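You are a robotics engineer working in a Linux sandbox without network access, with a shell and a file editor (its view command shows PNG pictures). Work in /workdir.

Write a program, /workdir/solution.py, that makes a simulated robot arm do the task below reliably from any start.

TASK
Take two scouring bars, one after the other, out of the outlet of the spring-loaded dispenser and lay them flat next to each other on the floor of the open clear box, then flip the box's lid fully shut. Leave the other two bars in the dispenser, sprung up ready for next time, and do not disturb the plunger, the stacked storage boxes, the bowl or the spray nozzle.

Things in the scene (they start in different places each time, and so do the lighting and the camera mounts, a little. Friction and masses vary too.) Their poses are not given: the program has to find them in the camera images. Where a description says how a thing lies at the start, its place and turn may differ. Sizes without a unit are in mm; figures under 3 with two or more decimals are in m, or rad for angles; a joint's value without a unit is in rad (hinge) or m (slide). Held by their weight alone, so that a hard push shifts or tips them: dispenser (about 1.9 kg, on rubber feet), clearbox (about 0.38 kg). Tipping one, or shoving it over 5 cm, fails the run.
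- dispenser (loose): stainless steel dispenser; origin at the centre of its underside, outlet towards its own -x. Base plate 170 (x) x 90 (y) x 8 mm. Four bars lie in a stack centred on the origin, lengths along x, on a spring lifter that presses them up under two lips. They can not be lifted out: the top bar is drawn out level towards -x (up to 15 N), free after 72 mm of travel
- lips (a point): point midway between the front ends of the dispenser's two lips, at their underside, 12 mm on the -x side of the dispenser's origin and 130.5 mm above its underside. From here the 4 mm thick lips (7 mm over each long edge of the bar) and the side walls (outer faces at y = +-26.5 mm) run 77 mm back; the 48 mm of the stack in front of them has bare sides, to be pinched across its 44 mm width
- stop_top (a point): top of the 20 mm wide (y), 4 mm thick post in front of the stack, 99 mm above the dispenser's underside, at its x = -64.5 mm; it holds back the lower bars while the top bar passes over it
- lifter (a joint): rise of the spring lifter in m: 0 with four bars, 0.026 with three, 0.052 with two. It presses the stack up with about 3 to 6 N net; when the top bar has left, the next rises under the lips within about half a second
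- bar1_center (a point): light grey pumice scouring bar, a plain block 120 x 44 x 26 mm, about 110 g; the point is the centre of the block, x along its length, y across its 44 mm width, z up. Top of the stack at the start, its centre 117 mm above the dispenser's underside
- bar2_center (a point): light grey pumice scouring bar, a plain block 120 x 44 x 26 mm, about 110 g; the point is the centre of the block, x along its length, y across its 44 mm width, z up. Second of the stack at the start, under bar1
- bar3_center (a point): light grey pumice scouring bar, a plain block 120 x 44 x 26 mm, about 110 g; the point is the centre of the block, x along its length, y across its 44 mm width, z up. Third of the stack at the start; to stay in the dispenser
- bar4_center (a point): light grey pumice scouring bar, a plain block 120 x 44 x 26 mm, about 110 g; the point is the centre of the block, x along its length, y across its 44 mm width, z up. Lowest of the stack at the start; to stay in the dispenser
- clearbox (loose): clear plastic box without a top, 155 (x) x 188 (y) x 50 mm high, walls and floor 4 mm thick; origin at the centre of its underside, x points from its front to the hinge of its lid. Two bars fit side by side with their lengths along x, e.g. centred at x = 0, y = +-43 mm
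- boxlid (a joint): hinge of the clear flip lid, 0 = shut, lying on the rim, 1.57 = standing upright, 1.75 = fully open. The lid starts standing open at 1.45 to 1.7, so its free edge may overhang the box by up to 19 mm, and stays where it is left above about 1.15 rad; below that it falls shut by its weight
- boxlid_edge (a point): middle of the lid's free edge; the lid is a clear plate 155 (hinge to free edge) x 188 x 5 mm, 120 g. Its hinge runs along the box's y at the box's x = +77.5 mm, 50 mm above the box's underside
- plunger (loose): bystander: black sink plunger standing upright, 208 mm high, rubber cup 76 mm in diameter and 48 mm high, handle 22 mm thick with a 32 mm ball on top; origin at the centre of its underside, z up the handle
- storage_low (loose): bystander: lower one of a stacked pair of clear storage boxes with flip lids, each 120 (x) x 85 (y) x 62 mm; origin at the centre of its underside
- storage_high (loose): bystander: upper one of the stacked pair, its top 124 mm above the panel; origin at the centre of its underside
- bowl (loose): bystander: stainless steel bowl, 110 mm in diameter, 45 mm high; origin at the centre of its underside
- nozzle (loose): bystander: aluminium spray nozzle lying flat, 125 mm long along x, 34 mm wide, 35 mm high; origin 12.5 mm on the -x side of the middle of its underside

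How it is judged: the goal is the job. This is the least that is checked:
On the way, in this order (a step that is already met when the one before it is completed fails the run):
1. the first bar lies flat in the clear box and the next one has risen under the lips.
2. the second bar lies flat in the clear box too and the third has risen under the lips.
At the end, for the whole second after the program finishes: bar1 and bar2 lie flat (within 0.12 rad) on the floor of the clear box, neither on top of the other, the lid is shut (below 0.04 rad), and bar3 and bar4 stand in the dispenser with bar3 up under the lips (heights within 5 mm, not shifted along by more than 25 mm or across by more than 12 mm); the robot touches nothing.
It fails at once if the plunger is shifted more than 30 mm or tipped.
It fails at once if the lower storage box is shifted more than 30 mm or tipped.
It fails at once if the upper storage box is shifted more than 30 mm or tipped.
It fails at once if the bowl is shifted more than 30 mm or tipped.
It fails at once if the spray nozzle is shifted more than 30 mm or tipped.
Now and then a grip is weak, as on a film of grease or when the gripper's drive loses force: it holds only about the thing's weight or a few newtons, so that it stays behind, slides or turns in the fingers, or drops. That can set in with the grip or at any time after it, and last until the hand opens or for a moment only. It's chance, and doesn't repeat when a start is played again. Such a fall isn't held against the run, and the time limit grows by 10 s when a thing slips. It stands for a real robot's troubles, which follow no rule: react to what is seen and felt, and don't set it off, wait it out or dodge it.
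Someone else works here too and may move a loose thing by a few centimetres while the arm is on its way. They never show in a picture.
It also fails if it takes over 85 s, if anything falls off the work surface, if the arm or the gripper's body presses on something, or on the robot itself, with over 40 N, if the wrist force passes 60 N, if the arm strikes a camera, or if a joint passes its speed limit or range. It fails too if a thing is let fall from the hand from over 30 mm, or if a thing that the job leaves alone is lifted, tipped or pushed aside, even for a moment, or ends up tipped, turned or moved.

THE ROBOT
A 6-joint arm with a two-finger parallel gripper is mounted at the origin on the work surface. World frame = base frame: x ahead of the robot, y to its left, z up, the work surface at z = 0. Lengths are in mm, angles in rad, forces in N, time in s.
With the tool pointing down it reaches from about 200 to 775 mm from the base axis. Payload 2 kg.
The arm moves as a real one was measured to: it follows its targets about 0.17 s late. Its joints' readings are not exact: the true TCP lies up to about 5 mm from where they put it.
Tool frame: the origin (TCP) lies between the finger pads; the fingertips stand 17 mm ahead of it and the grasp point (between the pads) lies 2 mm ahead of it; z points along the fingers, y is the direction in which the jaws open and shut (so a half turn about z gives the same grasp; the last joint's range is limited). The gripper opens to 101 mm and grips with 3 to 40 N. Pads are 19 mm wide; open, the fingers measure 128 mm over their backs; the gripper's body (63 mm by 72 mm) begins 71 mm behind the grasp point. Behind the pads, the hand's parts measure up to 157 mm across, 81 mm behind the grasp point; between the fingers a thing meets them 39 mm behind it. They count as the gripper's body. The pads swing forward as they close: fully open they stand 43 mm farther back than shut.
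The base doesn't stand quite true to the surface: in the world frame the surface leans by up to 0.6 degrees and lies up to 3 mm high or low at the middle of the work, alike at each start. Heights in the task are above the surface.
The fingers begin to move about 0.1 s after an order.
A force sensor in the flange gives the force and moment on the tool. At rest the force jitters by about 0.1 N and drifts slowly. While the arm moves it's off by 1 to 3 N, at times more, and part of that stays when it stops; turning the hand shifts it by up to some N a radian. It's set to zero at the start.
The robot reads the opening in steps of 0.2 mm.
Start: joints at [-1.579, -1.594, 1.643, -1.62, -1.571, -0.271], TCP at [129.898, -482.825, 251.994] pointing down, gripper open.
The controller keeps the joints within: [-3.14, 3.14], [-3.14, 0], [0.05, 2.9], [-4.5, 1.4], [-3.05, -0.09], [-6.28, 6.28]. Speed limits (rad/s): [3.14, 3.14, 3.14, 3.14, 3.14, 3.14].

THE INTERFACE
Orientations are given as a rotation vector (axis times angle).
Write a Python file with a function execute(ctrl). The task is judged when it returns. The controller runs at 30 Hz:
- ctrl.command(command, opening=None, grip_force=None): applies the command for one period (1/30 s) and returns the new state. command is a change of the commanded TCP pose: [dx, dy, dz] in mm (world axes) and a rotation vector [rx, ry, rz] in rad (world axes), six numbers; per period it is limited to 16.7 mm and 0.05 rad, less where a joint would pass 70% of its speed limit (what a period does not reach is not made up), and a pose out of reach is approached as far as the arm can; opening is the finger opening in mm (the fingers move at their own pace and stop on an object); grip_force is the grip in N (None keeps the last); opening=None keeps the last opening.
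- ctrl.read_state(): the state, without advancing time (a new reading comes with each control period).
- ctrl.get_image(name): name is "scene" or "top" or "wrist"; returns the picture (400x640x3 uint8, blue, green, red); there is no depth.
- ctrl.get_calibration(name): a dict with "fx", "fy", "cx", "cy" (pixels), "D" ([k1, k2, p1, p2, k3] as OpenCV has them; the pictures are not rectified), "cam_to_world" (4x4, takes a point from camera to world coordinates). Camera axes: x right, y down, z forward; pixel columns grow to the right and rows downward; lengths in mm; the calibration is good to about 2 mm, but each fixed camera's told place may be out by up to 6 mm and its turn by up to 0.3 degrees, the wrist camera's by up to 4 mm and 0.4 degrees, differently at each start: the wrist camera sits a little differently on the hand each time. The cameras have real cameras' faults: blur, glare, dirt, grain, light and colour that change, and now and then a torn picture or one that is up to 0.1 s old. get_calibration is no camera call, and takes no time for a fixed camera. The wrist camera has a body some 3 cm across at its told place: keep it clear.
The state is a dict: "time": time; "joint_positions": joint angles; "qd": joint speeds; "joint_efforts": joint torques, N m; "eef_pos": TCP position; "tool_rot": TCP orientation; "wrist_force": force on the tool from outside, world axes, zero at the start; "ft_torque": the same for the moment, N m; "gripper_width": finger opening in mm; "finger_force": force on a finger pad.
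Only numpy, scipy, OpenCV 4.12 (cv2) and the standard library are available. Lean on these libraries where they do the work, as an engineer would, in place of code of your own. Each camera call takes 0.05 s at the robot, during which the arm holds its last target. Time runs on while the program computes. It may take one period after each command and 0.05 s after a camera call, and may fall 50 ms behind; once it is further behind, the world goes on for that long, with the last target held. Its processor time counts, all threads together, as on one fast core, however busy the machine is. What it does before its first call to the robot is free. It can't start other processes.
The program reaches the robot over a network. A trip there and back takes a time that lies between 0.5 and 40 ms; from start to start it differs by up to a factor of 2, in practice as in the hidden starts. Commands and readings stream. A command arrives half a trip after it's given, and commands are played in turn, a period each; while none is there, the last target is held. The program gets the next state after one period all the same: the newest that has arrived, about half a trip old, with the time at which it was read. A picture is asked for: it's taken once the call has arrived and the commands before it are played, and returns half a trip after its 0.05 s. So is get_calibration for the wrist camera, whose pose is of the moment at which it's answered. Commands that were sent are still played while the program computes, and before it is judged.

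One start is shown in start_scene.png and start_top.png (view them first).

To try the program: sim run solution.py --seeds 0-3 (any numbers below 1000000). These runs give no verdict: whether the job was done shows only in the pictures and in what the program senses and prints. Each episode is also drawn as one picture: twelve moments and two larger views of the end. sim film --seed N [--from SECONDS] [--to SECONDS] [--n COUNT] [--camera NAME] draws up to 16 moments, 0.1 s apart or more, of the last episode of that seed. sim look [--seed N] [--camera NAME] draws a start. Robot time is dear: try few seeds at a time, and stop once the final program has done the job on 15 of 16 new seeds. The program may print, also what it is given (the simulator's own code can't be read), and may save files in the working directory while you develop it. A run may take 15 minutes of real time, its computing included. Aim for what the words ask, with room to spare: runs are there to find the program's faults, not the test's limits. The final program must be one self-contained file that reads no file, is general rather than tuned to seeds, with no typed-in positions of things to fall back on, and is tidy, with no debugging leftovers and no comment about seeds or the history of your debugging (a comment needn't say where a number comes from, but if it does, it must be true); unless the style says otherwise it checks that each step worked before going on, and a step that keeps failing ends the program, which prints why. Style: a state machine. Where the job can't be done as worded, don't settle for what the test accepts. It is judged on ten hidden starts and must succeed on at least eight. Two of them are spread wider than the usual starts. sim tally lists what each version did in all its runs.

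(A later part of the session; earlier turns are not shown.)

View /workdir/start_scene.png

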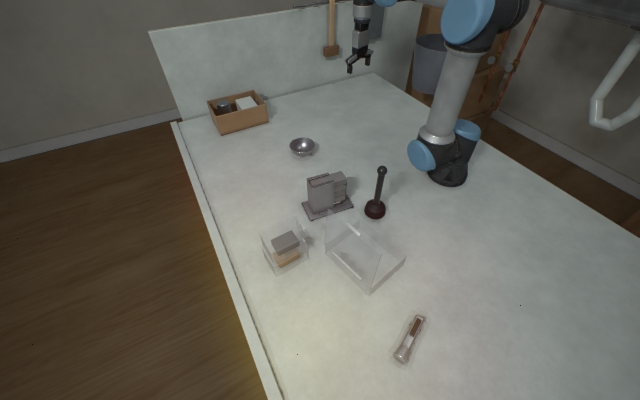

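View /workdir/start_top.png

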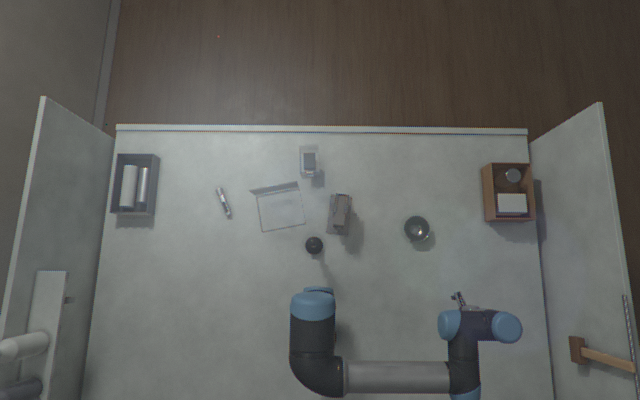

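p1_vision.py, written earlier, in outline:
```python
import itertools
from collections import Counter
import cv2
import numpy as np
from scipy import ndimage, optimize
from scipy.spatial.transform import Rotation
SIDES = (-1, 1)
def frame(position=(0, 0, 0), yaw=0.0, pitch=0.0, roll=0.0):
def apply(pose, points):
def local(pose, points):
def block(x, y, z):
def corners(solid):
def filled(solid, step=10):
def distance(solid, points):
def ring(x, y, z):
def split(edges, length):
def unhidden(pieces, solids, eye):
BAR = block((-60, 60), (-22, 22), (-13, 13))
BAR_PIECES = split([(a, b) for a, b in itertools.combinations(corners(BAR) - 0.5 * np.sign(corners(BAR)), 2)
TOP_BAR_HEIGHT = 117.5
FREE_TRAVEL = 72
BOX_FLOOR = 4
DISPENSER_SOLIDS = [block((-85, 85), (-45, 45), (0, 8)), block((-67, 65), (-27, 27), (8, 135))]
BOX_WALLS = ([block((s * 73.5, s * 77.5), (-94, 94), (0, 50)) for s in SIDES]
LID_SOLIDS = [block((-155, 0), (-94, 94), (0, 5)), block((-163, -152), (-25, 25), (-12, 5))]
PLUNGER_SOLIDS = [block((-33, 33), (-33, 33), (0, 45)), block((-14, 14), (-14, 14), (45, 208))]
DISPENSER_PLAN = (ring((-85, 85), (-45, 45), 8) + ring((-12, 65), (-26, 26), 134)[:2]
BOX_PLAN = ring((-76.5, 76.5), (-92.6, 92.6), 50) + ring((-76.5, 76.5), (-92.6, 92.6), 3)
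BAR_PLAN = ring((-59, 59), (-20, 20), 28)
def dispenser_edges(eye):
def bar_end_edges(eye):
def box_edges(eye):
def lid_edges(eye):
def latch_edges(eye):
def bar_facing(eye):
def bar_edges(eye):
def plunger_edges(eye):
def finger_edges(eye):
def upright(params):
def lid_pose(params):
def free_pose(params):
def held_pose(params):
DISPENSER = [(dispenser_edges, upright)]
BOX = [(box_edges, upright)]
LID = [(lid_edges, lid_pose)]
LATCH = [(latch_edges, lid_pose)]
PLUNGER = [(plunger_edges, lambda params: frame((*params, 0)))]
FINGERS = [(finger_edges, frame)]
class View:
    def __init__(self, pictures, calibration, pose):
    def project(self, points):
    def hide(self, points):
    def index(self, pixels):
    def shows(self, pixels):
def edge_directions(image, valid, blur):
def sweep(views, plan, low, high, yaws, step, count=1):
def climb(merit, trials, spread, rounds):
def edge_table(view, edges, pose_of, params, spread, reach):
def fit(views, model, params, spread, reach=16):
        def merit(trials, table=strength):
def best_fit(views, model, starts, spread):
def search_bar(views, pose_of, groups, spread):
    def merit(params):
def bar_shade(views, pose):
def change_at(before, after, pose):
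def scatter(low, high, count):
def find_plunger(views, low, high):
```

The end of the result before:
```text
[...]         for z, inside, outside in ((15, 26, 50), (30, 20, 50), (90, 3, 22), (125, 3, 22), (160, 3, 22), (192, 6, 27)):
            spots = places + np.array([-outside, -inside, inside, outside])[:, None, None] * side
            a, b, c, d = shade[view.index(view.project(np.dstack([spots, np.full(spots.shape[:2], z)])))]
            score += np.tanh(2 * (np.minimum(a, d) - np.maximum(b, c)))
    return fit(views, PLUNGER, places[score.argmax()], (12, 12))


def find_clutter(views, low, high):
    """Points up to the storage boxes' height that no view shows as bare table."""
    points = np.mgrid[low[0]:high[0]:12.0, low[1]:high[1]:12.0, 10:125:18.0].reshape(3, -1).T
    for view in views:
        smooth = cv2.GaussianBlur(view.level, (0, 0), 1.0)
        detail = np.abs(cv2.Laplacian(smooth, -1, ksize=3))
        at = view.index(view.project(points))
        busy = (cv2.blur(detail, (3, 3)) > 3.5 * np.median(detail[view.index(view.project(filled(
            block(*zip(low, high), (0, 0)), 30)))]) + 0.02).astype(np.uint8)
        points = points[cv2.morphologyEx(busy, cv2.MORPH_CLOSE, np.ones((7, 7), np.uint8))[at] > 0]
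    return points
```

```bash
cd /workdir; sed -n 165,378p p3_job.py
```

```bash
cd /workdir; python3 sv.py 2 248362:12:17; cat sv.py fits.py rec.py; ls pics | tail -30; sim --help 2>&1 | head -30
```

```text
            if not self.holding():
                self.leave_bar(start, overlap + 5, "the bar slid out of the fingers")
            if np.linalg.norm(force) > 17:
                self.leave_bar(start, 0, "the bar jammed")
            if arm.state["finger_force"] < GRIP_FORCE / 2 and self.drawn + length - left < FREE_TRAVEL - 12:
                self.leave_bar(start, 3, "the grip went weak")
            give = 0.015 * (force - np.clip(force, (0, -1.5, -2), (0, 1.5, 8)))
            arm.step(start[:3, :3] @ (-min(0.4 * ticks, 2.4, left), give[1], give[2]))
        arm.settle()
        if not self.holding():
            self.leave_bar(start, overlap + 5, "the bar slid out of the fingers")
        self.drawn = 0.0
        self.carry(arm.target @ frame((-4, 0, 45)), raised(arm.target @ frame((-4, 0, 0)), CARRY_HEIGHT), speed=300)
        return self.carry_bar

    def carry_bar(self):
        """Take the bar round the plunger to a point over the front of the box."""
        if not fits_in_box(self.held):
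            return self.lay_on_table
        self.travel_with_bar(self.plan_set_down()[0])
        view = self.arm.look()
        self.watch_held_bar(view)
        self.box = self.locate("box", view, BOX_PLAN, BOX, self.box)
        self.track_plunger(view)
        return self.set_in_box if fits_in_box(self.held) else self.lay_on_table

    def set_in_box(self):
        """Go down in front of the lid, look again, and set the bar down under the lid's overhang.

        A bar that slants a little is pressed level in a light grip before it is let go.
        """
        self.carry(*self.plan_set_down()[:3], speed=300)
        view = self.arm.look()
        self.watch_held_bar(view)
        self.box = self.locate("box", view, BOX_PLAN, BOX, self.box, height_spread=0.7)
        if not fits_in_box(self.held):
            return self.lay_on_table
        *_, inside, low = self.plan_set_down()
        self.carry(inside, speed=150, limit=9)
        self.carry(low, speed=80, limit=7)
        floor = self.box[2] + BOX_FLOOR
        self.touch_down(floor, 9)
        flat = self.arm.target.copy()
        flat[2, 3] = floor + max(15 - self.held[2], 15)
        if self.holding() and (abs(self.held[3]) > 0.12 or self.arm.target[2, 3] > flat[2, 3] + 10):
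            self.arm.step(grip=PIVOT_FORCE)
            self.arm.move(flat, speed=40, limit=25)
        self.let_go(flat @ frame(self.held[:3]))
        return self.check_box

    def check_box(self):
        """See from above that the bar lies flat where it was put."""
        y = local(upright(self.box), self.arm.target[:3, 3])[1]
        out = upright(self.box) @ frame((-50, y, 110))
        self.arm.move(raised(self.arm.target, out[2, 3] - 40), out, raised(out, 235), speed=300)
        self.arm.move(upright(self.box) @ frame((-60, y / 2, TRAVEL_HEIGHT)), opening=FULLY_OPEN)
        view = self.arm.look()
        self.box = self.locate("box", view, BOX_PLAN, BOX, self.box)
        self.confirm_in_box(view, self.loose)
        return self.view_dispenser

    def shut_lid(self):
        """Push the lid from behind with the shut fingers, until it falls shut by its weight."""
        arm = self.arm
        self.travel(upright(self.box) @ frame((-50, 0, TRAVEL_HEIGHT)), opening=FULLY_OPEN)
        view = arm.look()
        self.box = self.locate("box", view, BOX_PLAN, BOX, self.box)
        for _ in range(2):
            self.confirm_in_box(view, upright(self.box) @ self.stowed.pop(0))
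        y = np.clip(local(upright(self.box), (0, 0, 0))[1], -45, 45)
        arc = [frame(apply(lid_pose([*self.box, angle]), (-132, y, behind)) + (0, 0, tip_reach(0)), self.box[3])
               for angle, behind in [(1.72, 27)] + [(angle, 15) for angle in np.linspace(1.6, 0.85, 6)]]
        arm.move(raised(arc[0], TRAVEL_HEIGHT), opening=0)
        arm.zero_force()
        arm.move(arc[0], speed=90, limit=7)
        arm.move(*arc[1:], speed=120, limit=7)
        return self.check_lid

    def check_lid(self):
        """The lid is shut if its latch shows at the front rim and no lid shows above the hinge."""
        self.arm.move(raised(self.arm.target, 230), upright(self.box) @ frame((-60, 0, TRAVEL_HEIGHT)), speed=250)
        self.arm.fingers(FULLY_OPEN)
        view = self.arm.look()
        self.box = self.locate("box", view, BOX_PLAN, BOX, self.box)
        spread = (1, 1, 1, 0.003, 0.01)
        params, shut = fit([view], LATCH, [*self.box, 0], spread)
        standing = best_fit([view], LID, [[*self.box, a] for a in (1.2, 1.4, 1.6, 1.75)], (*spread[:4], 0.05))[1]
        if shut < max(standing, 0.15) or params[4] > 0.04:
            raise Setback("the lid is not shut", self.shut_lid)
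        return None

    def lay_on_table(self):
        """Stand a bar that has turned in the fingers on a bare spot, and swing the hand round its
        foot until it lies flat, so as to take a fresh grip of it."""
        arm, spot = self.arm, self.plan_bare_spot()
        self.travel_with_bar(raised(spot, CARRY_HEIGHT))
        self.carry(raised(spot, 150), speed=250)
        self.watch_held_bar(arm.look())
        surface, way = self.surface(spot[:3, 3]), downhill(self.held)
        x, _, z = apply(held_pose(self.held), (way * 60, 0, -13))
        self.carry(spot @ frame((50 * way - x, 0, surface + min(20 - z, np.hypot(x, z) + 14))), speed=90, limit=7)
        self.touch_down(surface, 12)
        height = arm.pose[2, 3] - surface
        radius = max(np.hypot(x, z), height)
        if height < 0.85 * radius:
            x = way * np.sqrt(radius ** 2 - height ** 2)
        foot = arm.target @ frame((x, 0, -height))
        if self.holding() and height > 26:
            arm.step(grip=PIVOT_FORCE)
            swing = np.linspace(np.arctan2(height, way * x), np.arcsin(21 / radius), 8)[1:]
            arm.move(*(foot @ frame((-way * radius * np.cos(a), 0, radius * np.sin(a))) for a in swing),
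                     speed=80, limit=25)
        self.let_go(foot @ frame((-way * 60, 0, 13)))
        return self.pick_up_bar

    def find_loose_bar(self):
        """Look from two sides for a bar near the place where it was last."""
        centre = self.loose[:2, 3].copy()
        centre *= np.clip(np.linalg.norm(centre), 380, 680) / np.linalg.norm(centre)
        views, nearer = [], np.sign(self.arm.target[1, 3] - centre[1]) or 1
        for side in (nearer, -nearer):
            self.travel(frame((*centre, CARRY_HEIGHT)) @ frame((-60, 70 * side, 0)), opening=FULLY_OPEN)
            view = self.arm.look()
            self.track_plunger(view)
            views.append(view)
        if self.drawn and self.still_in_dispenser(views):
            return self.view_dispenser
        for view in views:
            view.hide(apply(upright(self.dispenser), corners(DISPENSER_SOLIDS[1])))
        overview = self.arm.look("top")
        best, params = 0.0, None
        for x, y, yaw, _ in sweep(views, BAR_PLAN, centre - (190, 340), centre + (190, 340),
                                  np.arange(-1.57, 1.57, 0.09), 3.0, count=16):
            place = frame((x, y, 20), yaw)
            if best < 0.37 and bar_shade(views, place) < 0.95 and self.is_new(overview, place):
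                found, score = self.fit_loose_bar(views, x, y, yaw)
                shade = bar_shade(views, free_pose(found))
                score += 0.3 * (0.9 - max(shade, 0.7)) - 0.08 * abs(np.sin(found[4]))
                if any(np.linalg.norm(found[:3] - point) < 12 for point in self.mistaken):
                    score -= 0.1
                if score > best and shade < 0.9 and self.is_new(overview, free_pose(found)):
                    best, params = score, found
        if best < 0.25:
            self.loose[:2, 3] = (self.box[:2] + self.dispenser[:2]) / 2 - 0.3 * centre
            raise Setback("the dropped bar is not to be seen", self.find_loose_bar)
        self.drawn, self.loose = 0.0, free_pose(params)
        return self.view_dispenser if self.stow(self.loose) else self.pick_up_bar

    def pick_up_bar(self):
        arm = self.arm
        if lying(self.loose)[2] > 0.8:
            return self.topple_bar
        self.view_loose_bar()
        if self.stow(self.loose):
            return self.view_dispenser
        grasp, held, opening = self.plan_pick_up()
        arm.move(raised(grasp, TRAVEL_HEIGHT), opening=opening)
        arm.move(frame((0, 0, 40)) @ grasp, speed=200)
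        arm.zero_force()
        arm.move(grasp, speed=60, limit=7)
        arm.fingers(GRIP_OPENING, 15)
        self.squeeze(held)
        self.loose = None
        self.carry(raised(arm.target, CARRY_HEIGHT), speed=300)
        return self.carry_bar

    def topple_bar(self):
        """Pinch the top edge of a bar that lies on its narrow side, roll it past its balance and let go."""
        arm = self.arm
        self.view_loose_bar()
        poses, fallen = self.plan_topple()
        arm.move(raised(poses[0], TRAVEL_HEIGHT), opening=48)
        arm.move(poses[0], speed=250)
        arm.zero_force()
        arm.move(poses[1], speed=60, limit=7)
        arm.fingers(15, 10)
        if abs(arm.width - 26) > 5:
            arm.fingers(48)
            raise Setback("the fingers missed the bar on its side")
        arm.move(*poses[2:-1], speed=45, limit=20)
        arm.fingers(34)
        arm.move(poses[-1], speed=100)
        arm.move(raised(arm.target, 150), raised(poses[0], TRAVEL_HEIGHT), speed=300)
        self.loose = fallen
        return self.pick_up_bar

    # -------------------------------------------------------------- seeing

    def locate_roughly(self, name, views, plan, model):
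        def score(place):
            start = (*place[:2], 0, place[2], 1.57)
            return place[3] + np.mean([fit([v], model, start, (5, 5, 2, 0.02, 0.08), reach=10)[1] for v in views])

        scored = [(score(place), place) for place in sweep(views, plan, *WORK_AREA, FACING_THE_ROBOT, 3.0, count=3)]
        best, (x, y, yaw, _) = max(scored, key=lambda item: item[0])
        if best < 0.35:
            raise Setback(f"the {name} is not to be seen", self.survey)
        return np.array([x, y, 0, yaw])

    def locate(self, name, view, plan, model, last, height_spread=3.0):
        """A thing's (x, y, z, yaw) in a wrist view; it may have been moved since it was last seen."""
        places = sweep([view], np.add(plan, (0, 0, last[2])), last[:2] - 60, last[:2] + 60,
                       last[3] + np.arange(-0.24, 0.25, 0.04), 2.0, count=2)
        spread = (3, 3, height_spread, 0.02)
        params, score = best_fit([view], model, [(x, y, last[2], yaw) for x, y, yaw, _ in places], spread)
        unmoved = fit([view], model, last, spread)
        if unmoved[1] > score - 0.02:
            params, score = unmoved
        if score < 0.13:
            raise Setback(f"the {name} is not to be seen")
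        return params

    def track_plunger(self, view):
        place, score = fit([view], PLUNGER, self.plunger, (10, 10), reach=30)
```

```text
from util import *; import sys
import p1_vision as S
def best(r):
    D={}
    for f in r['fits']:
        n=f[0][0][0]
        if n not in D or f[3]>D[n][3]: D[n]=f
    r=dict(r);r['fits']=list(D.values());return r
L=[];n=int(sys.argv[1])
for arg in sys.argv[2:]:
    k,a,b=arg.split(':');L+=[show(best(r),3/n,4) for r in load(k)['views'] if float(a)<=r['state']['time']<=float(b)]
cv2.imwrite('v.png',grid(L,n))
from util import *; import sys
np.set_printoptions(precision=2,suppress=True,linewidth=170)
for k in sys.argv[1:]:
  G=load(k); print(k,' '.join(f'{n}@{t:.1f}' for t,n in G['notes']))
  for r in G['views']:
    if r['name']!='wrist': continue
    D={}
    for parts,p0,p,sc in r['fits']: D.setdefault(parts[0][0][:-6],[]).append((sc,p))
    print(f"{r['state']['time']:.1f} {r['tag'][:10]:10s}",' | '.join(f"{n} {max(v,key=lambda x:x[0])[1]} "+','.join(f'{x[0]:.2f}' for x in v[:9]) for n,v in D.items()))

# ---- development recorder
import pickle as _pk, traceback as _tb, time as _tm
_LOG={'states':[],'views':[],'notes':[]}
_TAG=['']
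def _fault(s,o,g): return o,g
class _Ctrl:
    def __init__(s,c): s.c=c; s.pics=[]
    def command(s,cmd,opening=None,grip_force=None):
        opening,grip_force=_fault(s,opening,grip_force); st=s.c.command(cmd,opening,grip_force); _LOG['states'].append((list(cmd),opening,grip_force,st,_TAG[0])); return st
    def read_state(s): return s.c.read_state()
    def get_image(s,n):
        im=s.c.get_image(n); s.pics.append(im); return im
    def get_calibration(s,n): return s.c.get_calibration(n)
_look=Arm.look
def _look2(self,name='wrist',*a,**k):
    self.ctrl.pics=[]; v=_look(self,name,*a,**k)
    _LOG['views'].append(dict(name=name,pics=np.mean([p.astype(np.float32)@np.float32([.25,.5,.25]) for p in self.ctrl.pics],0).astype(np.float16),cal=self.calibration[name],pose=self.pose,mount=self.mount.copy(),state=self.state,tag=_TAG[0],view=v,fits=[])); return v
Arm.look=_look2
_fit=fit
def fit(views,model,params,spread,*a,**k):
    r=_fit(views,model,params,spread,*a,**k)
    for rec in _LOG['views'][-4:]:
        if any(rec['view'] is v for v in views): rec['fits'].append(([(e.__name__ if hasattr(e,'__name__') else 'x',po(r[0])) for e,po in model],np.array(params),r[0],r[1]))
    return r
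def _wrap(n):
    f=getattr(Job,n)
    def g(self,*a,**k):
        _TAG[0]=n; t=self.arm.state['time']; _LOG['notes'].append((t,n))
        if _VERB: print(f'  [{t:.1f}] {n}', 'held',self.held, 'loose',None if self.loose is None else np.r_[self.loose[:3,3],lying(self.loose)])
        return f(self,*a,**k)
    g.__name__=n; setattr(Job,n,g)
_VERB=False
for _n in 'survey regroup view_dispenser grip_top_bar draw_bar carry_bar set_in_box check_box shut_lid check_lid lay_on_table find_loose_bar pick_up_bar topple_bar'.split(): _wrap(_n)
_shb=Job.search_held_bar
def _shb2(self,*a):
    r=_shb(self,*a); print(f'  [{self.arm.state["time"]:.1f}] held search',self.held,'->',r); return r
Job.search_held_bar=_shb2
_ca=change_at
def change_at(*a):
    r=_ca(*a)
    return r
_flb=Job.fit_loose_bar
def _flb2(self,*a):
    r=_flb(self,*a); (r[1]>.22 and print('     loose fit',r[0],round(r[1],2),round(bar_shade(a[0],free_pose(r[0])),2))); return r
Job.fit_loose_bar=_flb2
_cl=Job.clearest
def _cl2(options,gap_of,*a,**k):
    r=_cl(options,gap_of,*a,**k); i=[j for j,o in enumerate(options) if o is r][0]
    if i: print('  option',i,'gap',round(float(gap_of(r)),1),_TAG[0])
    return r
Job.clearest=staticmethod(_cl2)
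_execute=execute
def execute(ctrl):
    np.set_printoptions(precision=2,suppress=True,linewidth=170)
    key=int(abs(ctrl.get_calibration('top')['cam_to_world'][0][3])*1000)
    try: _execute(_Ctrl(ctrl))
    except BaseException: print(_tb.format_exc()[-1500:])
    for r in _LOG['views']: r['clear']=r.pop('view').clear
    f=f'd/run/{key}_{int(_tm.time())%100000}.pkl'; _pk.dump(_LOG,open(f,'wb')); print('LOG',f)
film_60_29.png
film_60_30.png
film_60_31.png
look_1.png
look_10.png
look_11.png
look_12.png
look_13.png
look_14.png
look_15.png
look_16.png
look_17.png
look_18.png
look_19.png
look_2.png
look_20.png
look_21.png
look_22.png
look_23.png
look_24.png
look_25.png
look_3.png
look_4.png
look_5.png
look_6.png
look_7.png
look_8.png
look_9.png
part_0_9.png
part_1_8.png
usage: sim [-h] {run,look,film,tally} ...

positional arguments:
  {run,look,film,tally}

options:
  -h, --help            show this help message and exit
```

View /workdir/v.png

```bash
cd /workdir; ls -t d/run | head -8; for k in $(ls -t d/run | head -8); do python3 fits.py d/run/$k | cut -c1-220; done; sim film --seed 31 --from 12 --to 16.5 --n 6
```

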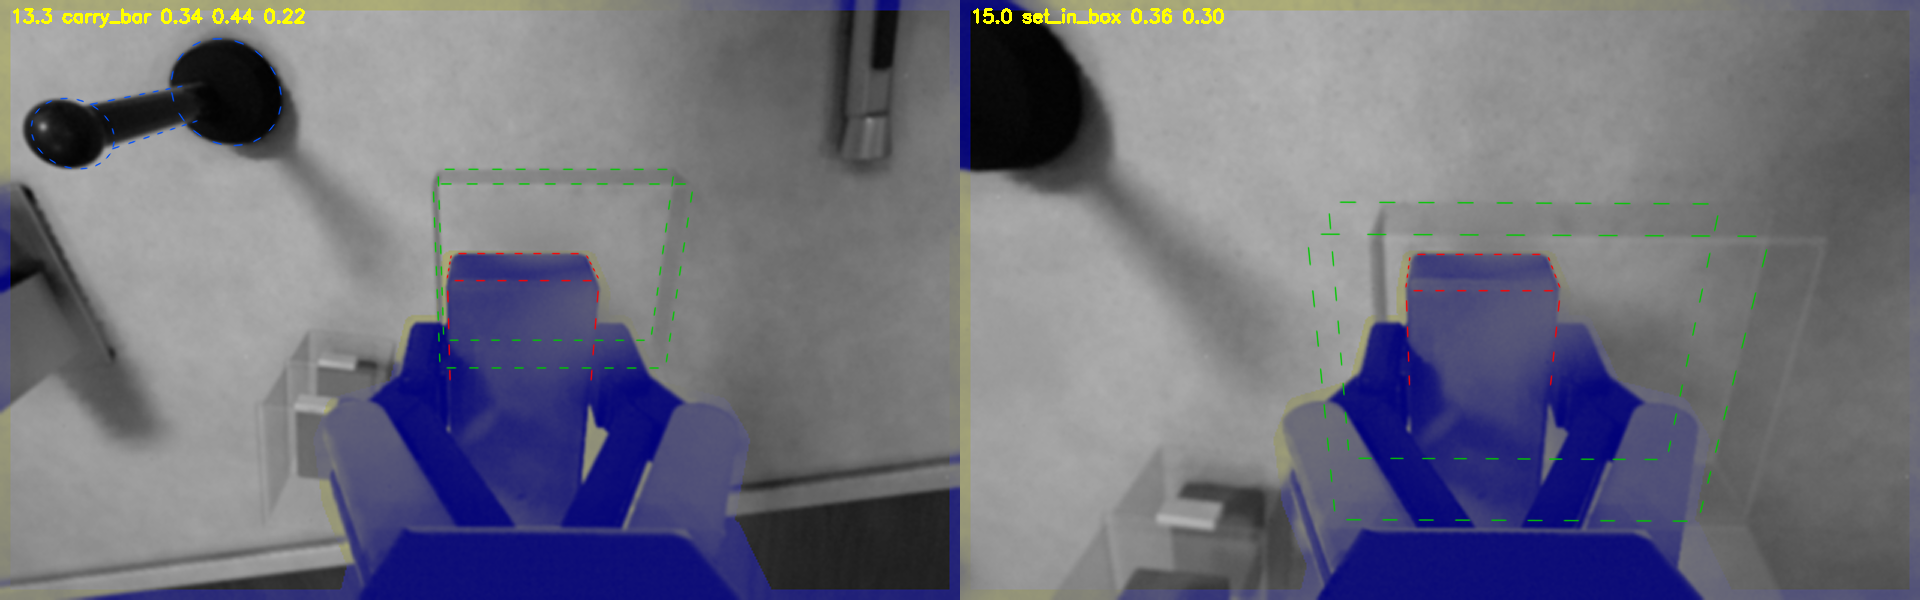

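```text
272490_22229.pkl
268338_22225.pkl
250072_22212.pkl
248362_22104.pkl
244181_22020.pkl
273161_22013.pkl
247559_22010.pkl
258591_22010.pkl
d/run/272490_22229.pkl survey@0.0 view_dispenser@0.0 grip_top_bar@4.2 draw_bar@8.1 carry_bar@11.5 set_in_box@14.0 check_box@19.3 view_dispenser@21.7 grip_top_bar@23.9 draw_bar@27.8 carry_bar@31.2 set_in_box@33.9 check_bo
4.2 view_dispe dispenser [585.24 342.28   1.63  -0.14] 0.45,0.12,0.44,0.39,0.39 | plunger [379.36 -14.58] 0.00 | bar_end [  0.76  -0.1  116.88] 0.25,0.11
5.6 grip_top_b dispenser [584.14 341.07   3.75  -0.14] 0.36,0.08,0.37,0.39,0.39 | bar_end [  1.91  -0.51 117.45] 0.27
14.0 carry_bar  bar_end [32.37 -0.47 -4.54  0.03] 0.46 | box [ 468.78 -294.76    2.93   -0.07] 0.59,0.28,0.59 | plunger [378.25 -12.62] 0.43
15.6 set_in_box bar_end [32.39 -0.47 -4.54  0.03] 0.46 | box [ 467.13 -294.47    2.12   -0.07] 0.37,0.25,0.37
21.7 check_box  box [ 468.44 -294.78    3.5    -0.07] 0.55,0.31,0.55 | bar [ 470.27 -258.63   19.86   -0.06    0.      0.  ] 0.40,0.40
23.9 view_dispe dispenser [584.82 341.99   2.43  -0.14] 0.43,0.11,0.43,0.37,0.38 | plunger [378.25 -12.62] 0.00 | bar_end [  0.45  -0.08 116.79] 0.24,0.13
25.4 grip_top_b dispenser [584.   340.99   3.98  -0.14] 0.35,0.10,0.35,0.37,0.38 | bar_end [  1.68  -0.44 117.34] 0.26
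33.9 carry_bar  bar_end [33.06 -0.57 -5.55 -0.03] 0.41 | box [ 468.18 -296.22    4.16   -0.07] 0.52,0.28,0.52 | plunger [378.38 -13.53] 0.40
35.4 set_in_box bar_end [33.2  -0.6  -5.34 -0.03] 0.37 | box [ 466.47 -296.43    2.18   -0.07] 0.34,0.24,0.34
41.4 check_box  box [ 468.28 -295.55    3.95   -0.07] 0.44,0.23,0.44 | bar [ 466.06 -333.19   18.9    -0.06   -0.      0.02] 0.40,0.42
43.7 view_dispe dispenser [585.63 342.04   1.8   -0.14] 0.35,0.10,0.35 | plunger [378.38 -13.53] 0.00 | bar_end [  1.37   0.05 117.09] 0.31,0.26
45.9 shut_lid   box [ 468.53 -295.29    3.87   -0.07] 0.48,0.25,0.48 | bar [ 466.02 -333.19   21.33    3.07   -0.01    0.01] 0.44,0.43,0.44,0.42
52.5 check_lid  box [ 467.96 -295.32    6.56   -0.07] 0.33,0.16,0.33 | latch [ 468.15 -295.27    6.26   -0.07   -0.  ] 0.46 | lid [ 468.42 -295.07    6.46   -0.07    1.76] 0.09,0.07,0.04,0.11
d/run/268338_22225.pkl survey@0.0 view_dispenser@0.0 grip_top_bar@4.3 draw_bar@8.2 carry_bar@11.6 set_in_box@14.2 check_box@19.3 view_dispenser@21.7 grip_top_bar@24.0 draw_bar@27.9 carry_bar@31.3 set_in_box@34.1 check_bo
4.3 view_dispe dispenser [617.8  333.62   3.16  -0.29] 0.34,0.16,0.34,0.33,0.33 | plunger [375.43 -27.35] 0.00 | bar_end [  0.89  -0.05 118.58] 0.29,0.21
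5.8 grip_top_b dispenser [617.01 333.09   4.56  -0.29] 0.28,0.12,0.29,0.33,0.33 | bar_end [  1.71  -0.68 118.66] 0.32
14.2 carry_bar  bar_end [32.38 -0.22 -5.44 -0.03] 0.39 | box [ 455.05 -275.51    1.93    0.27] 0.59,0.26,0.53 | plunger [378.25 -35.26] 0.51
15.8 set_in_box bar_end [32.79 -0.19 -5.49 -0.01] 0.42 | box [ 454.   -275.48    1.19    0.27] 0.45,0.29,0.45
21.7 check_box  box [ 454.58 -275.31    3.62    0.27] 0.54,0.29,0.54 | bar [ 445.72 -240.16   18.24   -2.87   -0.      0.01] 0.35,0.39
24.0 view_dispe dispenser [618.06 333.6    2.5   -0.29] 0.36,0.16,0.36,0.33,0.33 | plunger [378.25 -35.26] 0.00 | bar_end [  0.53   0.36 118.52] 0.28,0.17
25.5 grip_top_b dispenser [617.2  333.1    4.08  -0.29] 0.31,0.13,0.31,0.33,0.33 | bar_end [  1.52  -0.41 118.6 ] 0.33
34.1 carry_bar  bar_end [32.34 -0.13 -5.32 -0.03] 0.41 | box [ 454.73 -276.87    4.84    0.27] 0.52,0.30,0.53 | plunger [378.39 -34.87] 0.48
35.7 set_in_box bar_end [32.62 -0.15 -4.99 -0.  ] 0.38 | box [ 454.   -277.51    3.28    0.27] 0.33,0.18,0.34
41.8 check_box  box [ 454.63 -276.09    4.6     0.27] 0.50,0.27,0.50 | bar [ 463.89 -313.17   19.73   -2.85   -0.02   -0.02] 0.31,0.36
44.2 view_dispe dispenser [618.25 333.67   2.23  -0.29] 0.34,0.16,0.34 | plunger [378.39 -34.87] 0.00 | bar_end [  0.47   0.06 118.32] 0.30,0.25
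46.5 shut_lid   box [ 455.13 -275.54    3.68    0.27] 0.51,0.25,0.51 | bar [ 465.26 -313.56   16.93    0.26   -0.     -0.02] 0.35,0.36,0.32,0.37
53.1 check_lid  box [ 454.99 -275.63    5.64    0.27] 0.35,0.24,0.35 | latch [ 455.28 -275.97    5.35    0.27   -0.  ] 0.52 | lid [ 454.81 -275.59    5.79    0.27    1.4 ] 0.07,0.09,0.03,0.01
d/run/250072_22212.pkl survey@0.0 view_dispenser@0.0 grip_top_bar@3.9 draw_bar@7.8 carry_bar@11.1 set_in_box@13.1 check_box@18.3 view_dispenser@20.7 grip_top_bar@22.3 draw_bar@26.2 carry_bar@29.6 set_in_box@31.7 check_bo
3.9 view_dispe dispenser [516.89 154.98   1.6    0.05] 0.33,0.06,0.33,0.34,0.34 | plunger [430.21   6.07] 0.28 | bar_end [ -0.91  -1.46 116.46] 0.25,0.12
5.4 grip_top_b dispenser [516.68 155.01   1.48   0.05] 0.36,0.13,0.36,0.34,0.34 | bar_end [  0.74  -0.14 118.32] 0.25
13.1 carry_bar  bar_end [31.43 -0.38 -5.01 -0.05] 0.49 | box [ 524.21 -236.2     1.7    -0.24] 0.61,0.30,0.61 | plunger [432.21   4.11] 0.42
14.7 set_in_box bar_end [31.46 -0.35 -5.39 -0.06] 0.46 | box [ 523.8  -235.61    1.24   -0.24] 0.46,0.20,0.46
20.7 check_box  box [ 523.87 -236.01    3.12   -0.24] 0.47,0.19,0.47 | bar [ 530.84 -199.17   21.41   -0.23    0.01    0.  ] 0.38,0.45
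22.3 view_dispe dispenser [516.7  155.     1.54   0.05] 0.31,0.10,0.32,0.34,0.34 | plunger [430.37   5.52] 0.29 | bar_end [  0.28  -0.11 117.89] 0.24,0.14
23.8 grip_top_b dispenser [516.52 154.98   1.58   0.05] 0.37,0.13,0.37,0.34,0.34 | bar_end [  1.04  -0.16 118.08] 0.24
31.7 carry_bar  bar_end [31.69 -0.31 -5.37 -0.04] 0.50 | box [ 524.3  -237.72    4.28   -0.24] 0.48,0.26,0.48 | plunger [432.54   3.91] 0.42
33.2 set_in_box bar_end [31.81 -0.32 -5.3  -0.05] 0.49 | box [ 523.61 -237.64    2.68   -0.24] 0.34,0.25,0.34
39.4 check_box  box [ 524.29 -236.74    3.03   -0.24] 0.41,0.24,0.41 | bar [ 513.25 -271.76   20.72   -0.23    0.01    0.02] 0.34,0.36
41.1 view_dispe dispenser [516.08 153.72   4.01   0.06] 0.32,0.06,0.32 | plunger [430.37   5.52] 0.30 | bar_end [  0.35  -0.11 117.77] 0.21,0.18
42.8 shut_lid   box [ 524.2  -236.5     3.82   -0.24] 0.44,0.18,0.44 | bar [ 531.11 -200.73   18.73   -0.23    0.01    0.01] 0.43,0.48,0.42,0.43
49.3 check_lid  box [ 523.92 -236.29    5.65   -0.24] 0.34,0.16,0.34 | latch [ 524.3  -237.26    5.37   -0.24   -0.  ] 0.45 | lid [ 524.28 -235.18    5.55   -0.24    1.22] 0.11,0.09,0.01,0.03
d/run/248362_22104.pkl survey@0.0 view_dispenser@0.0 grip_top_bar@3.6 draw_bar@7.7 carry_bar@11.1 set_in_box@13.3
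3.6 view_dispe dispenser [ 538.59 -263.77    2.37   -0.02] 0.37,0.16,0.36,0.27,0.26 | plunger [420.77 -21.18] 0.00 | bar_end [ -0.22  -0.78 117.54] 0.33,0.17
5.2 grip_top_b dispenser [ 538.75 -263.94    2.79   -0.02] 0.24,0.09,0.23,0.27,0.26 | bar_end [  0.22  -0.16 118.42] 0.25
13.3 carry_bar  bar_end [29.67  0.06 -6.47 -0.05] 0.34 | box [596.9  201.23   7.83  -0.2 ] 0.44,0.17,0.38 | plunger [417.71 -13.82] 0.22
15.0 set_in_box bar_end [30.37 -0.1  -5.57  0.05] 0.36 | box [591.01 191.6    7.39  -0.2 ] 0.29,0.30,0.23
d/run/244181_22020.pkl survey@0.0 view_dispenser@0.0 grip_top_bar@4.2 draw_bar@8.2 carry_bar@11.5 set_in_box@14.0 check_box@19.3 view_dispenser@21.7 grip_top_bar@23.9 draw_bar@27.8 carry_bar@31.1 set_in_box@33.8 check_bo
4.2 view_dispe dispenser [528.7  287.81   1.    -0.08] 0.37,0.03,0.33,0.34,0.34 | plunger [383.19 -30.73] 0.29 | bar_end [ -1.06  -1.89 117.25] 0.27,0.18
5.7 grip_top_b dispenser [527.44 286.21   2.18  -0.08] 0.34,0.10,0.34,0.34,0.34 | bar_end [  1.67  -0.45 116.96] 0.33
14.0 carry_bar  bar_end [31.72 -0.34 -4.11  0.03] 0.50 | box [ 451.73 -279.45    2.95    0.17] 0.61,0.29,0.57 | plunger [387.05 -36.24] 0.49
15.6 set_in_box bar_end [31.95 -0.27 -4.21  0.02] 0.47 | box [ 450.01 -278.42    1.95    0.17] 0.45,0.29,0.45
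21.7 check_box  box [ 451.22 -279.1     4.52    0.17] 0.51,0.25,0.51 | bar [ 444.   -244.18   19.75    0.17    0.01   -0.01] 0.39,0.45
23.9 view_dispe dispenser [527.64 285.95   1.93  -0.08] 0.35,0.16,0.35,0.34,0.34 | plunger [382.81 -30.55] 0.27 | bar_end [ -0.02  -0.02 117.5 ] 0.33,0.19
25.4 grip_top_b dispenser [527.69 286.19   1.85  -0.08] 0.34,0.11,0.34,0.34,0.34 | bar_end [  0.93  -0.24 117.26] 0.32
33.8 carry_bar  bar_end [31.52 -0.28 -4.16  0.04] 0.46 | box [ 451.56 -280.78    4.35    0.17] 0.49,0.32,0.49 | plunger [387.36 -36.8 ] 0.45
35.4 set_in_box bar_end [31.39 -0.31 -4.42 -0.01] 0.47 | box [ 449.77 -280.18    3.13    0.17] 0.27,0.09,0.26
41.7 check_box  box [ 451.09 -279.89    5.17    0.17] 0.44,0.24,0.44 | bar [ 455.49 -318.15   21.36    0.18    0.01    0.01] 0.37,0.38
44.0 view_dispe dispenser [528.37 287.69   1.14  -0.08] 0.32,0.15,0.32 | plunger [382.94 -30.71] 0.25 | bar_end [ -0.57  -1.79 116.76] 0.27,0.26
46.1 shut_lid   box [ 451.26 -279.4     4.64    0.17] 0.52,0.28,0.52 | bar [ 444.06 -244.81   21.01    0.18    0.01    0.01] 0.43,0.45,0.35,0.39
52.6 check_lid  box [ 451.   -280.09    5.79    0.17] 0.37,0.22,0.37 | latch [ 451.48 -279.58    5.56    0.17   -0.  ] 0.50 | lid [ 451.49 -281.15    6.05    0.18    1.45] 0.07,0.08,0.07,0.05
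d/run/273161_22013.pkl survey@0.0 view_dispenser@0.0 grip_top_bar@4.0 draw_bar@7.9 carry_bar@11.3 set_in_box@12.9 check_box@18.4 view_dispenser@20.9 grip_top_bar@22.4 draw_bar@26.4 carry_bar@29.8 set_in_box@31.6 check_bo
4.0 view_dispe dispenser [525.56 208.85   4.21   0.13] 0.31,0.08,0.30,0.27,0.27 | plunger [381.78   7.09] 0.00 | bar_end [ -0.04  -0.74 117.64] 0.29,0.14
5.5 grip_top_b dispenser [523.   208.74   4.18   0.11] 0.28,0.12,0.28,0.27,0.27 | bar_end [  0.4   -1.08 117.21] 0.37
12.9 carry_bar  bar_end [29.28 -0.24 -4.09 -0.05] 0.47 | box [ 516.04 -133.22    4.45   -0.21] 0.58,0.27,0.57 | plunger [383.39   2.65] 0.39
14.5 set_in_box bar_end [29.37 -0.25 -4.29 -0.05] 0.42 | box [ 514.79 -133.16    3.5    -0.21] 0.42,0.30,0.42
20.9 check_box  box [ 517.89 -133.95    6.16   -0.22] 0.40,0.31,0.40 | bar [520.66 -96.35  21.95   2.94  -0.02  -0.  ] 0.56,0.59
22.4 view_dispe dispenser [525.05 208.49   4.86   0.13] 0.31,0.09,0.31,0.26,0.26 | plunger [383.39   2.65] 0.00 | bar_end [  0.1   -0.43 117.58] 0.34,0.17
23.9 grip_top_b dispenser [522.51 208.66   4.86   0.11] 0.29,0.14,0.29,0.26,0.26 | bar_end [ -2.03  -0.9  116.21] 0.32
31.6 carry_bar  bar_end [30.    0.04 -5.26 -0.05] 0.38 | box [ 516.4  -135.07    7.02   -0.21] 0.46,0.26,0.46 | plunger [383.99   1.88] 0.41
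33.1 set_in_box bar_end [30.37 -0.03 -4.44  0.05] 0.40 | box [ 514.75 -135.62    5.15   -0.21] 0.35,0.28,0.35
39.5 check_box  box [ 519.56 -135.06    6.22   -0.21] 0.39,0.31,0.38 | bar [ 505.51 -170.19   23.39    2.93   -0.     -0.03] 0.50,0.60
41.1 view_dispe dispenser [525.74 208.99   3.87   0.13] 0.27,0.11,0.28 | plunger [383.99   1.88] 0.00 | bar_end [ -0.02  -0.49 117.59] 0.28,0.17
42.7 shut_lid   box [ 516.42 -134.02    4.09   -0.2 ] 0.39,0.22,0.39 | bar [ 505.81 -169.64   21.14   -0.22    0.01   -0.  ] 0.43,0.41,0.52,0.54
49.2 check_lid  box [ 516.62 -134.33    9.83   -0.21] 0.39,0.27,0.39 | latch [ 515.23 -134.59    9.21   -0.2    -0.01] 0.46 | lid [ 516.32 -134.07    9.91   -0.21    1.53] 0.05,0.07,0.08,0.08
d/run/247559_22010.pkl survey@0.0 view_dispenser@0.0 grip_top_bar@3.6 draw_bar@7.6 carry_bar@10.6 set_in_box@12.4 check_box@17.9 view_dispenser@20.3 grip_top_bar@22.0 draw_bar@26.0 carry_bar@29.0 set_in_box@31.1 check_bo
3.6 view_dispe dispenser [ 507.3  -103.27    0.31   -0.1 ] 0.40,0.06,0.38,0.39,0.39 | plunger [368.29 -17.42] 0.32 | bar_end [  0.33  -0.21 117.95] 0.29,0.19
5.1 grip_top_b dispenser [ 506.76 -103.79    0.14   -0.11] 0.41,0.15,0.41,0.39,0.39 | bar_end [  0.29  -0.44 118.24] 0.40
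12.4 carry_bar  bar_end [30.93 -0.2  -4.73  0.03] 0.53 | box [405.66 225.31   7.21  -0.18] 0.57,0.27,0.47 | plunger [365.25 -12.49] 0.25
14.1 set_in_box bar_end [30.98 -0.2  -4.86  0.03] 0.53 | box [379.76 240.63   6.11  -0.18] 0.46,0.29,0.08
20.3 check_box  box [378.89 243.25   7.09  -0.18] 0.54,0.28,0.53 | bar [369.77 207.58  22.94   2.95  -0.02   0.  ] 0.50,0.52
22.0 view_dispe dispenser [ 506.99 -102.36   -2.49   -0.1 ] 0.46,0.12,0.46,0.33,0.32 | plunger [367.64 -17.54] 0.20 | bar_end [  0.54   0.05 117.74] 0.35,0.10
23.5 grip_top_b dispenser [ 507.34 -103.9    -0.6    -0.11] 0.39,0.14,0.39,0.33,0.32 | bar_end [  0.59  -0.64 119.7 ] 0.33
31.1 carry_bar  bar_end [31.47  0.1  -3.44  0.04] 0.52 | box [378.26 244.21   4.59  -0.18] 0.51,0.27,0.51 | plunger [362.3  -11.88] 0.26
32.7 set_in_box bar_end [31.5   0.11 -3.56  0.03] 0.53 | box [379.53 242.59   3.76  -0.18] 0.32,0.15,0.32
39.0 check_box  box [378.93 243.59   6.18  -0.18] 0.48,0.26,0.48 | bar [382.34 281.05  23.29   2.95  -0.03   0.  ] 0.52,0.54
40.8 view_dispe dispenser [ 507.01 -102.41   -2.55   -0.1 ] 0.41,0.15,0.41 | plunger [367.69 -17.75] 0.18 | bar_end [  0.75   0.03 117.58] 0.32,0.13
42.5 shut_lid   box [378.93 243.61   6.24  -0.18] 0.51,0.28,0.51 | bar [369.6  208.39  23.19  -0.19   0.01  -0.  ] 0.46,0.43,0.40,0.42
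49.0 check_lid  box [379.31 243.76   7.74  -0.18] 0.36,0.29,0.36 | latch [379.24 242.46   7.47  -0.18  -0.  ] 0.49 | lid [378.54 243.86   7.26  -0.18   1.13] 0.12,0.06,0.04,0.01
d/run/258591_22010.pkl survey@0.0 view_dispenser@0.0 grip_top_bar@3.5 draw_bar@7.4 carry_bar@10.8 set_in_box@13.0 check_box@18.5 view_dispenser@20.9 grip_top_bar@22.8 draw_bar@26.7 carry_bar@30.1 set_in_box@32.5 check_bo
3.5 view_dispe dispenser [ 548.39 -274.64   -1.98    0.  ] 0.43,0.11,0.14,0.37,0.37 | plunger [437.05  -9.81] 0.00 | bar_end [  0.11  -0.22 117.04] 0.24,0.13
5.0 grip_top_b dispenser [ 548.15 -274.78   -1.74    0.01] 0.34,0.14,0.35,0.37,0.37 | bar_end [ -1.61  -0.62 116.63] 0.27
13.0 carry_bar  bar_end [30.33 -0.35 -5.57 -0.04] 0.46 | box [423.59 159.83   5.75  -0.25] 0.56,0.22,0.56 | plunger [437.49  -8.76] 0.48
14.6 set_in_box bar_end [30.19 -0.34 -5.13 -0.04] 0.46 | box [392.37 143.88   4.75  -0.25] 0.45,0.32,0.15
20.9 check_box  box [392.65 145.01   4.78  -0.25] 0.48,0.33,0.48 | bar [380.14 110.97  21.15  -0.25   0.01   0.02] 0.36,0.37
22.8 view_dispe dispenser [ 546.21 -273.63    1.05    0.  ] 0.34,0.05,0.34,0.28,0.29 | plunger [440.35 -11.29] 0.40 | bar_end [ -0.24   1.74 116.9 ] 0.25,0.15
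24.2 grip_top_b dispenser [ 545.83 -275.08    0.33    0.  ] 0.32,0.12,0.32,0.28,0.29 | bar_end [  1.16  -0.71 117.65] 0.27
32.5 carry_bar  bar_end [31.4  -0.4  -5.73 -0.05] 0.46 | box [391.64 145.96   4.28  -0.25] 0.46,0.26,0.46 | plunger [436.07  -8.61] 0.40
34.1 set_in_box bar_end [31.61 -0.41 -5.99 -0.06] 0.45 | box [392.41 145.34   4.11  -0.25] 0.37,0.25,0.37
40.2 check_box  box [391.97 145.57   4.94  -0.25] 0.46,0.25,0.46 | bar [399.8  183.53  20.3   -0.24   0.     0.  ] 0.39,0.42
42.0 view_dispe dispenser [ 547.11 -274.18   -0.76    0.  ] 0.29,0.06,0.30 | plunger [440.36 -11.41] 0.38 | bar_end [ -0.02   0.03 117.6 ] 0.26,0.22
43.9 shut_lid   box [392.46 145.43   4.94  -0.25] 0.48,0.27,0.48 | bar [379.68 111.01  20.92  -0.25   0.01  -0.01] 0.48,0.49,0.32,0.39
50.4 check_lid  box [392.67 145.62   5.96  -0.25] 0.33,0.18,0.33 | latch [393.04 145.04   5.89  -0.25  -0.  ] 0.54 | lid [392.69 145.76   5.99  -0.25   1.36] 0.05,0.06,0.02,0.00
picture: /workdir/pics/part_2_31.png
```

```bash
cd /workdir; cat util.py; cat > t31.py <<'E'
from util import *; import p1_vision as S
np.set_printoptions(precision=2,suppress=True,linewidth=170)
G=load('248362')
r=G['views'][-1]
v=mk(r) if 'mk' in globals() else None
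E
grep -n "def " util.py
```

```text
import numpy as np,cv2,pickle,re
def fixed():
    return {int(l.split()[1][:-1]):pickle.load(open(re.search(r'd/\S+pkl',l)[0],'rb')) for l in open('d/fixed/index.txt')}
def proj(c,P):
    T=np.linalg.inv(np.array(c['cam_to_world']));K=np.array([[c['fx'],0,c['cx']],[0,c['fy'],c['cy']],[0,0,1]])
    return cv2.projectPoints(np.asarray(P,float).reshape(-1,3),cv2.Rodrigues(T[:3,:3])[0],T[:3,3],K,np.array(c['D'],float))[0].reshape(-1,2)
def grid(L,n): 
    L=list(L)
    while len(L)%n: L.append(np.zeros_like(L[0]))
    return np.vstack([np.hstack(L[i:i+n]) for i in range(0,len(L),n)]).clip(0,255).astype(np.uint8)
def draw(v,model,p,scale=1,im=None,col=(0,0,255)):
    import p1_vision as S
    if im is None:
        g=(v.grey*150/np.percentile(v.grey,70)).clip(0,255).astype(np.uint8)
        im=cv2.cvtColor(g,8); im[v.clear==0,0]=120; im=cv2.resize(im,None,fx=scale,fy=scale,interpolation=cv2.INTER_CUBIC)
    for e,po in model:
        T=po(p); pc=e(S.apply(np.linalg.inv(T),v.eye))
        for a,b in (v.project(S.apply(T,pc))+.5)*scale-.5:
            a,b=a+(b-a)*.3,a+(b-a)*.7
            if max(abs(a).max(),abs(b).max())<1e4: cv2.line(im,tuple((a*16).astype(int)),tuple((b*16).astype(int)),col,1,cv2.LINE_AA,4)
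    return im
def load(key):
    import glob,os
    f=key if key.endswith('pkl') else max(glob.glob(f'd/run/{key}*'),key=os.path.getmtime)
    return pickle.load(open(f,'rb'))
def mkview(r,S=None):
    if S is None: import p1_vision as S
    v=S.View(r['pics'] if isinstance(r['pics'],list) else [np.dstack([r['pics']]*3)],r['cal'],r['pose']@r['mount'] if r['name']=='wrist' else np.array(r['cal']['cam_to_world'])); v.clear=r['clear'].copy(); return v
def show(r,scale=1,last=3):
    import p1_vision as S
    v=mkview(r); im=draw(v,[],0,scale)
    for k,(parts,p0,p,sc) in enumerate(r['fits'][-last:]):
        draw(v,[(getattr(S,n),(lambda q,T=T:T)) for n,T in parts if hasattr(S,n)],0,scale,im,[(0,0,255),(0,200,0),(255,80,0),(0,200,255)][k%4])
    cv2.putText(im,f"{r['state']['time']:.1f} {r['tag']} "+' '.join(f'{f[3]:.2f}' for f in r['fits'][-last:]),(10,22),0,.6,(0,255,255),2); return im
2:def fixed():
4:def proj(c,P):
7:def grid(L,n): 
11:def draw(v,model,p,scale=1,im=None,col=(0,0,255)):
22:def load(key):
26:def mkview(r,S=None):
29:def show(r,scale=1,last=3):
```

```bash
cd /workdir; cat > t31.py <<'E'
from util import *; import p1_vision as S
np.set_printoptions(precision=2,suppress=True,linewidth=170)
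G=load('248362')
r=G['views'][-1]
v=mkview(r)
last=np.array([596.9,201.23,7.83,-.2])
for f in r['fits']: print(f[1],f[2],f[3])
P=S.sweep([v],np.add(S.BOX_PLAN,(0,0,last[2])),last[:2]-60,last[:2]+60,last[3]+np.arange(-.24,.25,.04),2.,count=6)
for x,y,yaw,s in P: print(x,y,yaw,s,S.fit([v],S.BOX,(x,y,last[2],yaw),(3,3,.7,.02)))
for dy in range(0,50,5):
  p=last+[*(S.frame(yaw=-.2)[:2,:2]@[-3,dy]),0,0]; print(dy,S.fit([v],S.BOX,p,(3,3,.7,.02)))
im=(v.level*128-128)*4+128
cv2.imwrite('v.png',cv2.resize(im.clip(0,255).astype(np.uint8),None,fx=2.5,fy=2.5))
E
python3 t31.py
```

View /workdir/v.png

```text
[31.  0. -4.  0.] [30.37 -0.1  -5.57  0.05] 0.35632910256647626
[596.9  217.23   7.83  -0.2 ] [595.9  217.54   8.99  -0.2 ] 0.2915568561881201
[590.9  191.23   7.83  -0.2 ] [591.01 191.6    7.39  -0.2 ] 0.3020916264339171
[596.9  201.23   7.83  -0.2 ] [592.97 201.31   7.48  -0.2 ] 0.22991860819107982
596.9 217.23 -0.19999999999999996 0.2176540344953537 (array([595.91, 217.67,   8.82,  -0.2 ]), np.float64(0.291879047501713))
590.9 191.23 -0.19999999999999996 0.1287505030632019 (array([590.99, 191.57,   7.42,  -0.2 ]), np.float64(0.3012660170984757))
602.9 247.23 -0.19999999999999996 0.10787033289670944 (array([602.28, 247.33,   7.98,  -0.2 ]), np.float64(0.2534872580650013))
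570.9 223.23 -0.19999999999999996 0.0993126705288887 (array([571.94, 222.82,   8.64,  -0.18]), np.float64(0.11077633323752598))
584.9 163.23 -0.19999999999999996 0.08757373690605164 (array([585.82, 166.79,   7.48,  -0.21]), np.float64(0.203195582487921))
544.9 227.23 -0.19999999999999996 0.08524680137634277 (array([543.7 , 228.67,   8.19,  -0.2 ]), np.float64(0.10879467187560218))
0 (array([592.95, 201.31,   7.57,  -0.2 ]), np.float64(0.24210310818007655))
5 (array([594.88, 211.89,   8.27,  -0.2 ]), np.float64(0.260769131130544))
10 (array([596.17, 215.94,   6.85,  -0.2 ]), np.float64(0.2737362214232094))
15 (array([595.85, 217.56,   8.78,  -0.2 ]), np.float64(0.2904975798761536))
20 (array([595.96, 217.37,   9.02,  -0.2 ]), np.float64(0.27755148355976794))
25 (array([598.14, 226.62,   7.68,  -0.21]), np.float64(0.2499000758507211))
30 (array([599.64, 235.22,   8.21,  -0.2 ]), np.float64(0.21670274618412858))
35 (array([601.13, 242.74,   8.92,  -0.2 ]), np.float64(0.2368611184390821))
40 (array([601.18, 242.85,   8.94,  -0.21]), np.float64(0.26166509552354167))
45 (array([601.51, 243.61,   7.89,  -0.2 ]), np.float64(0.25867449093998096))
```

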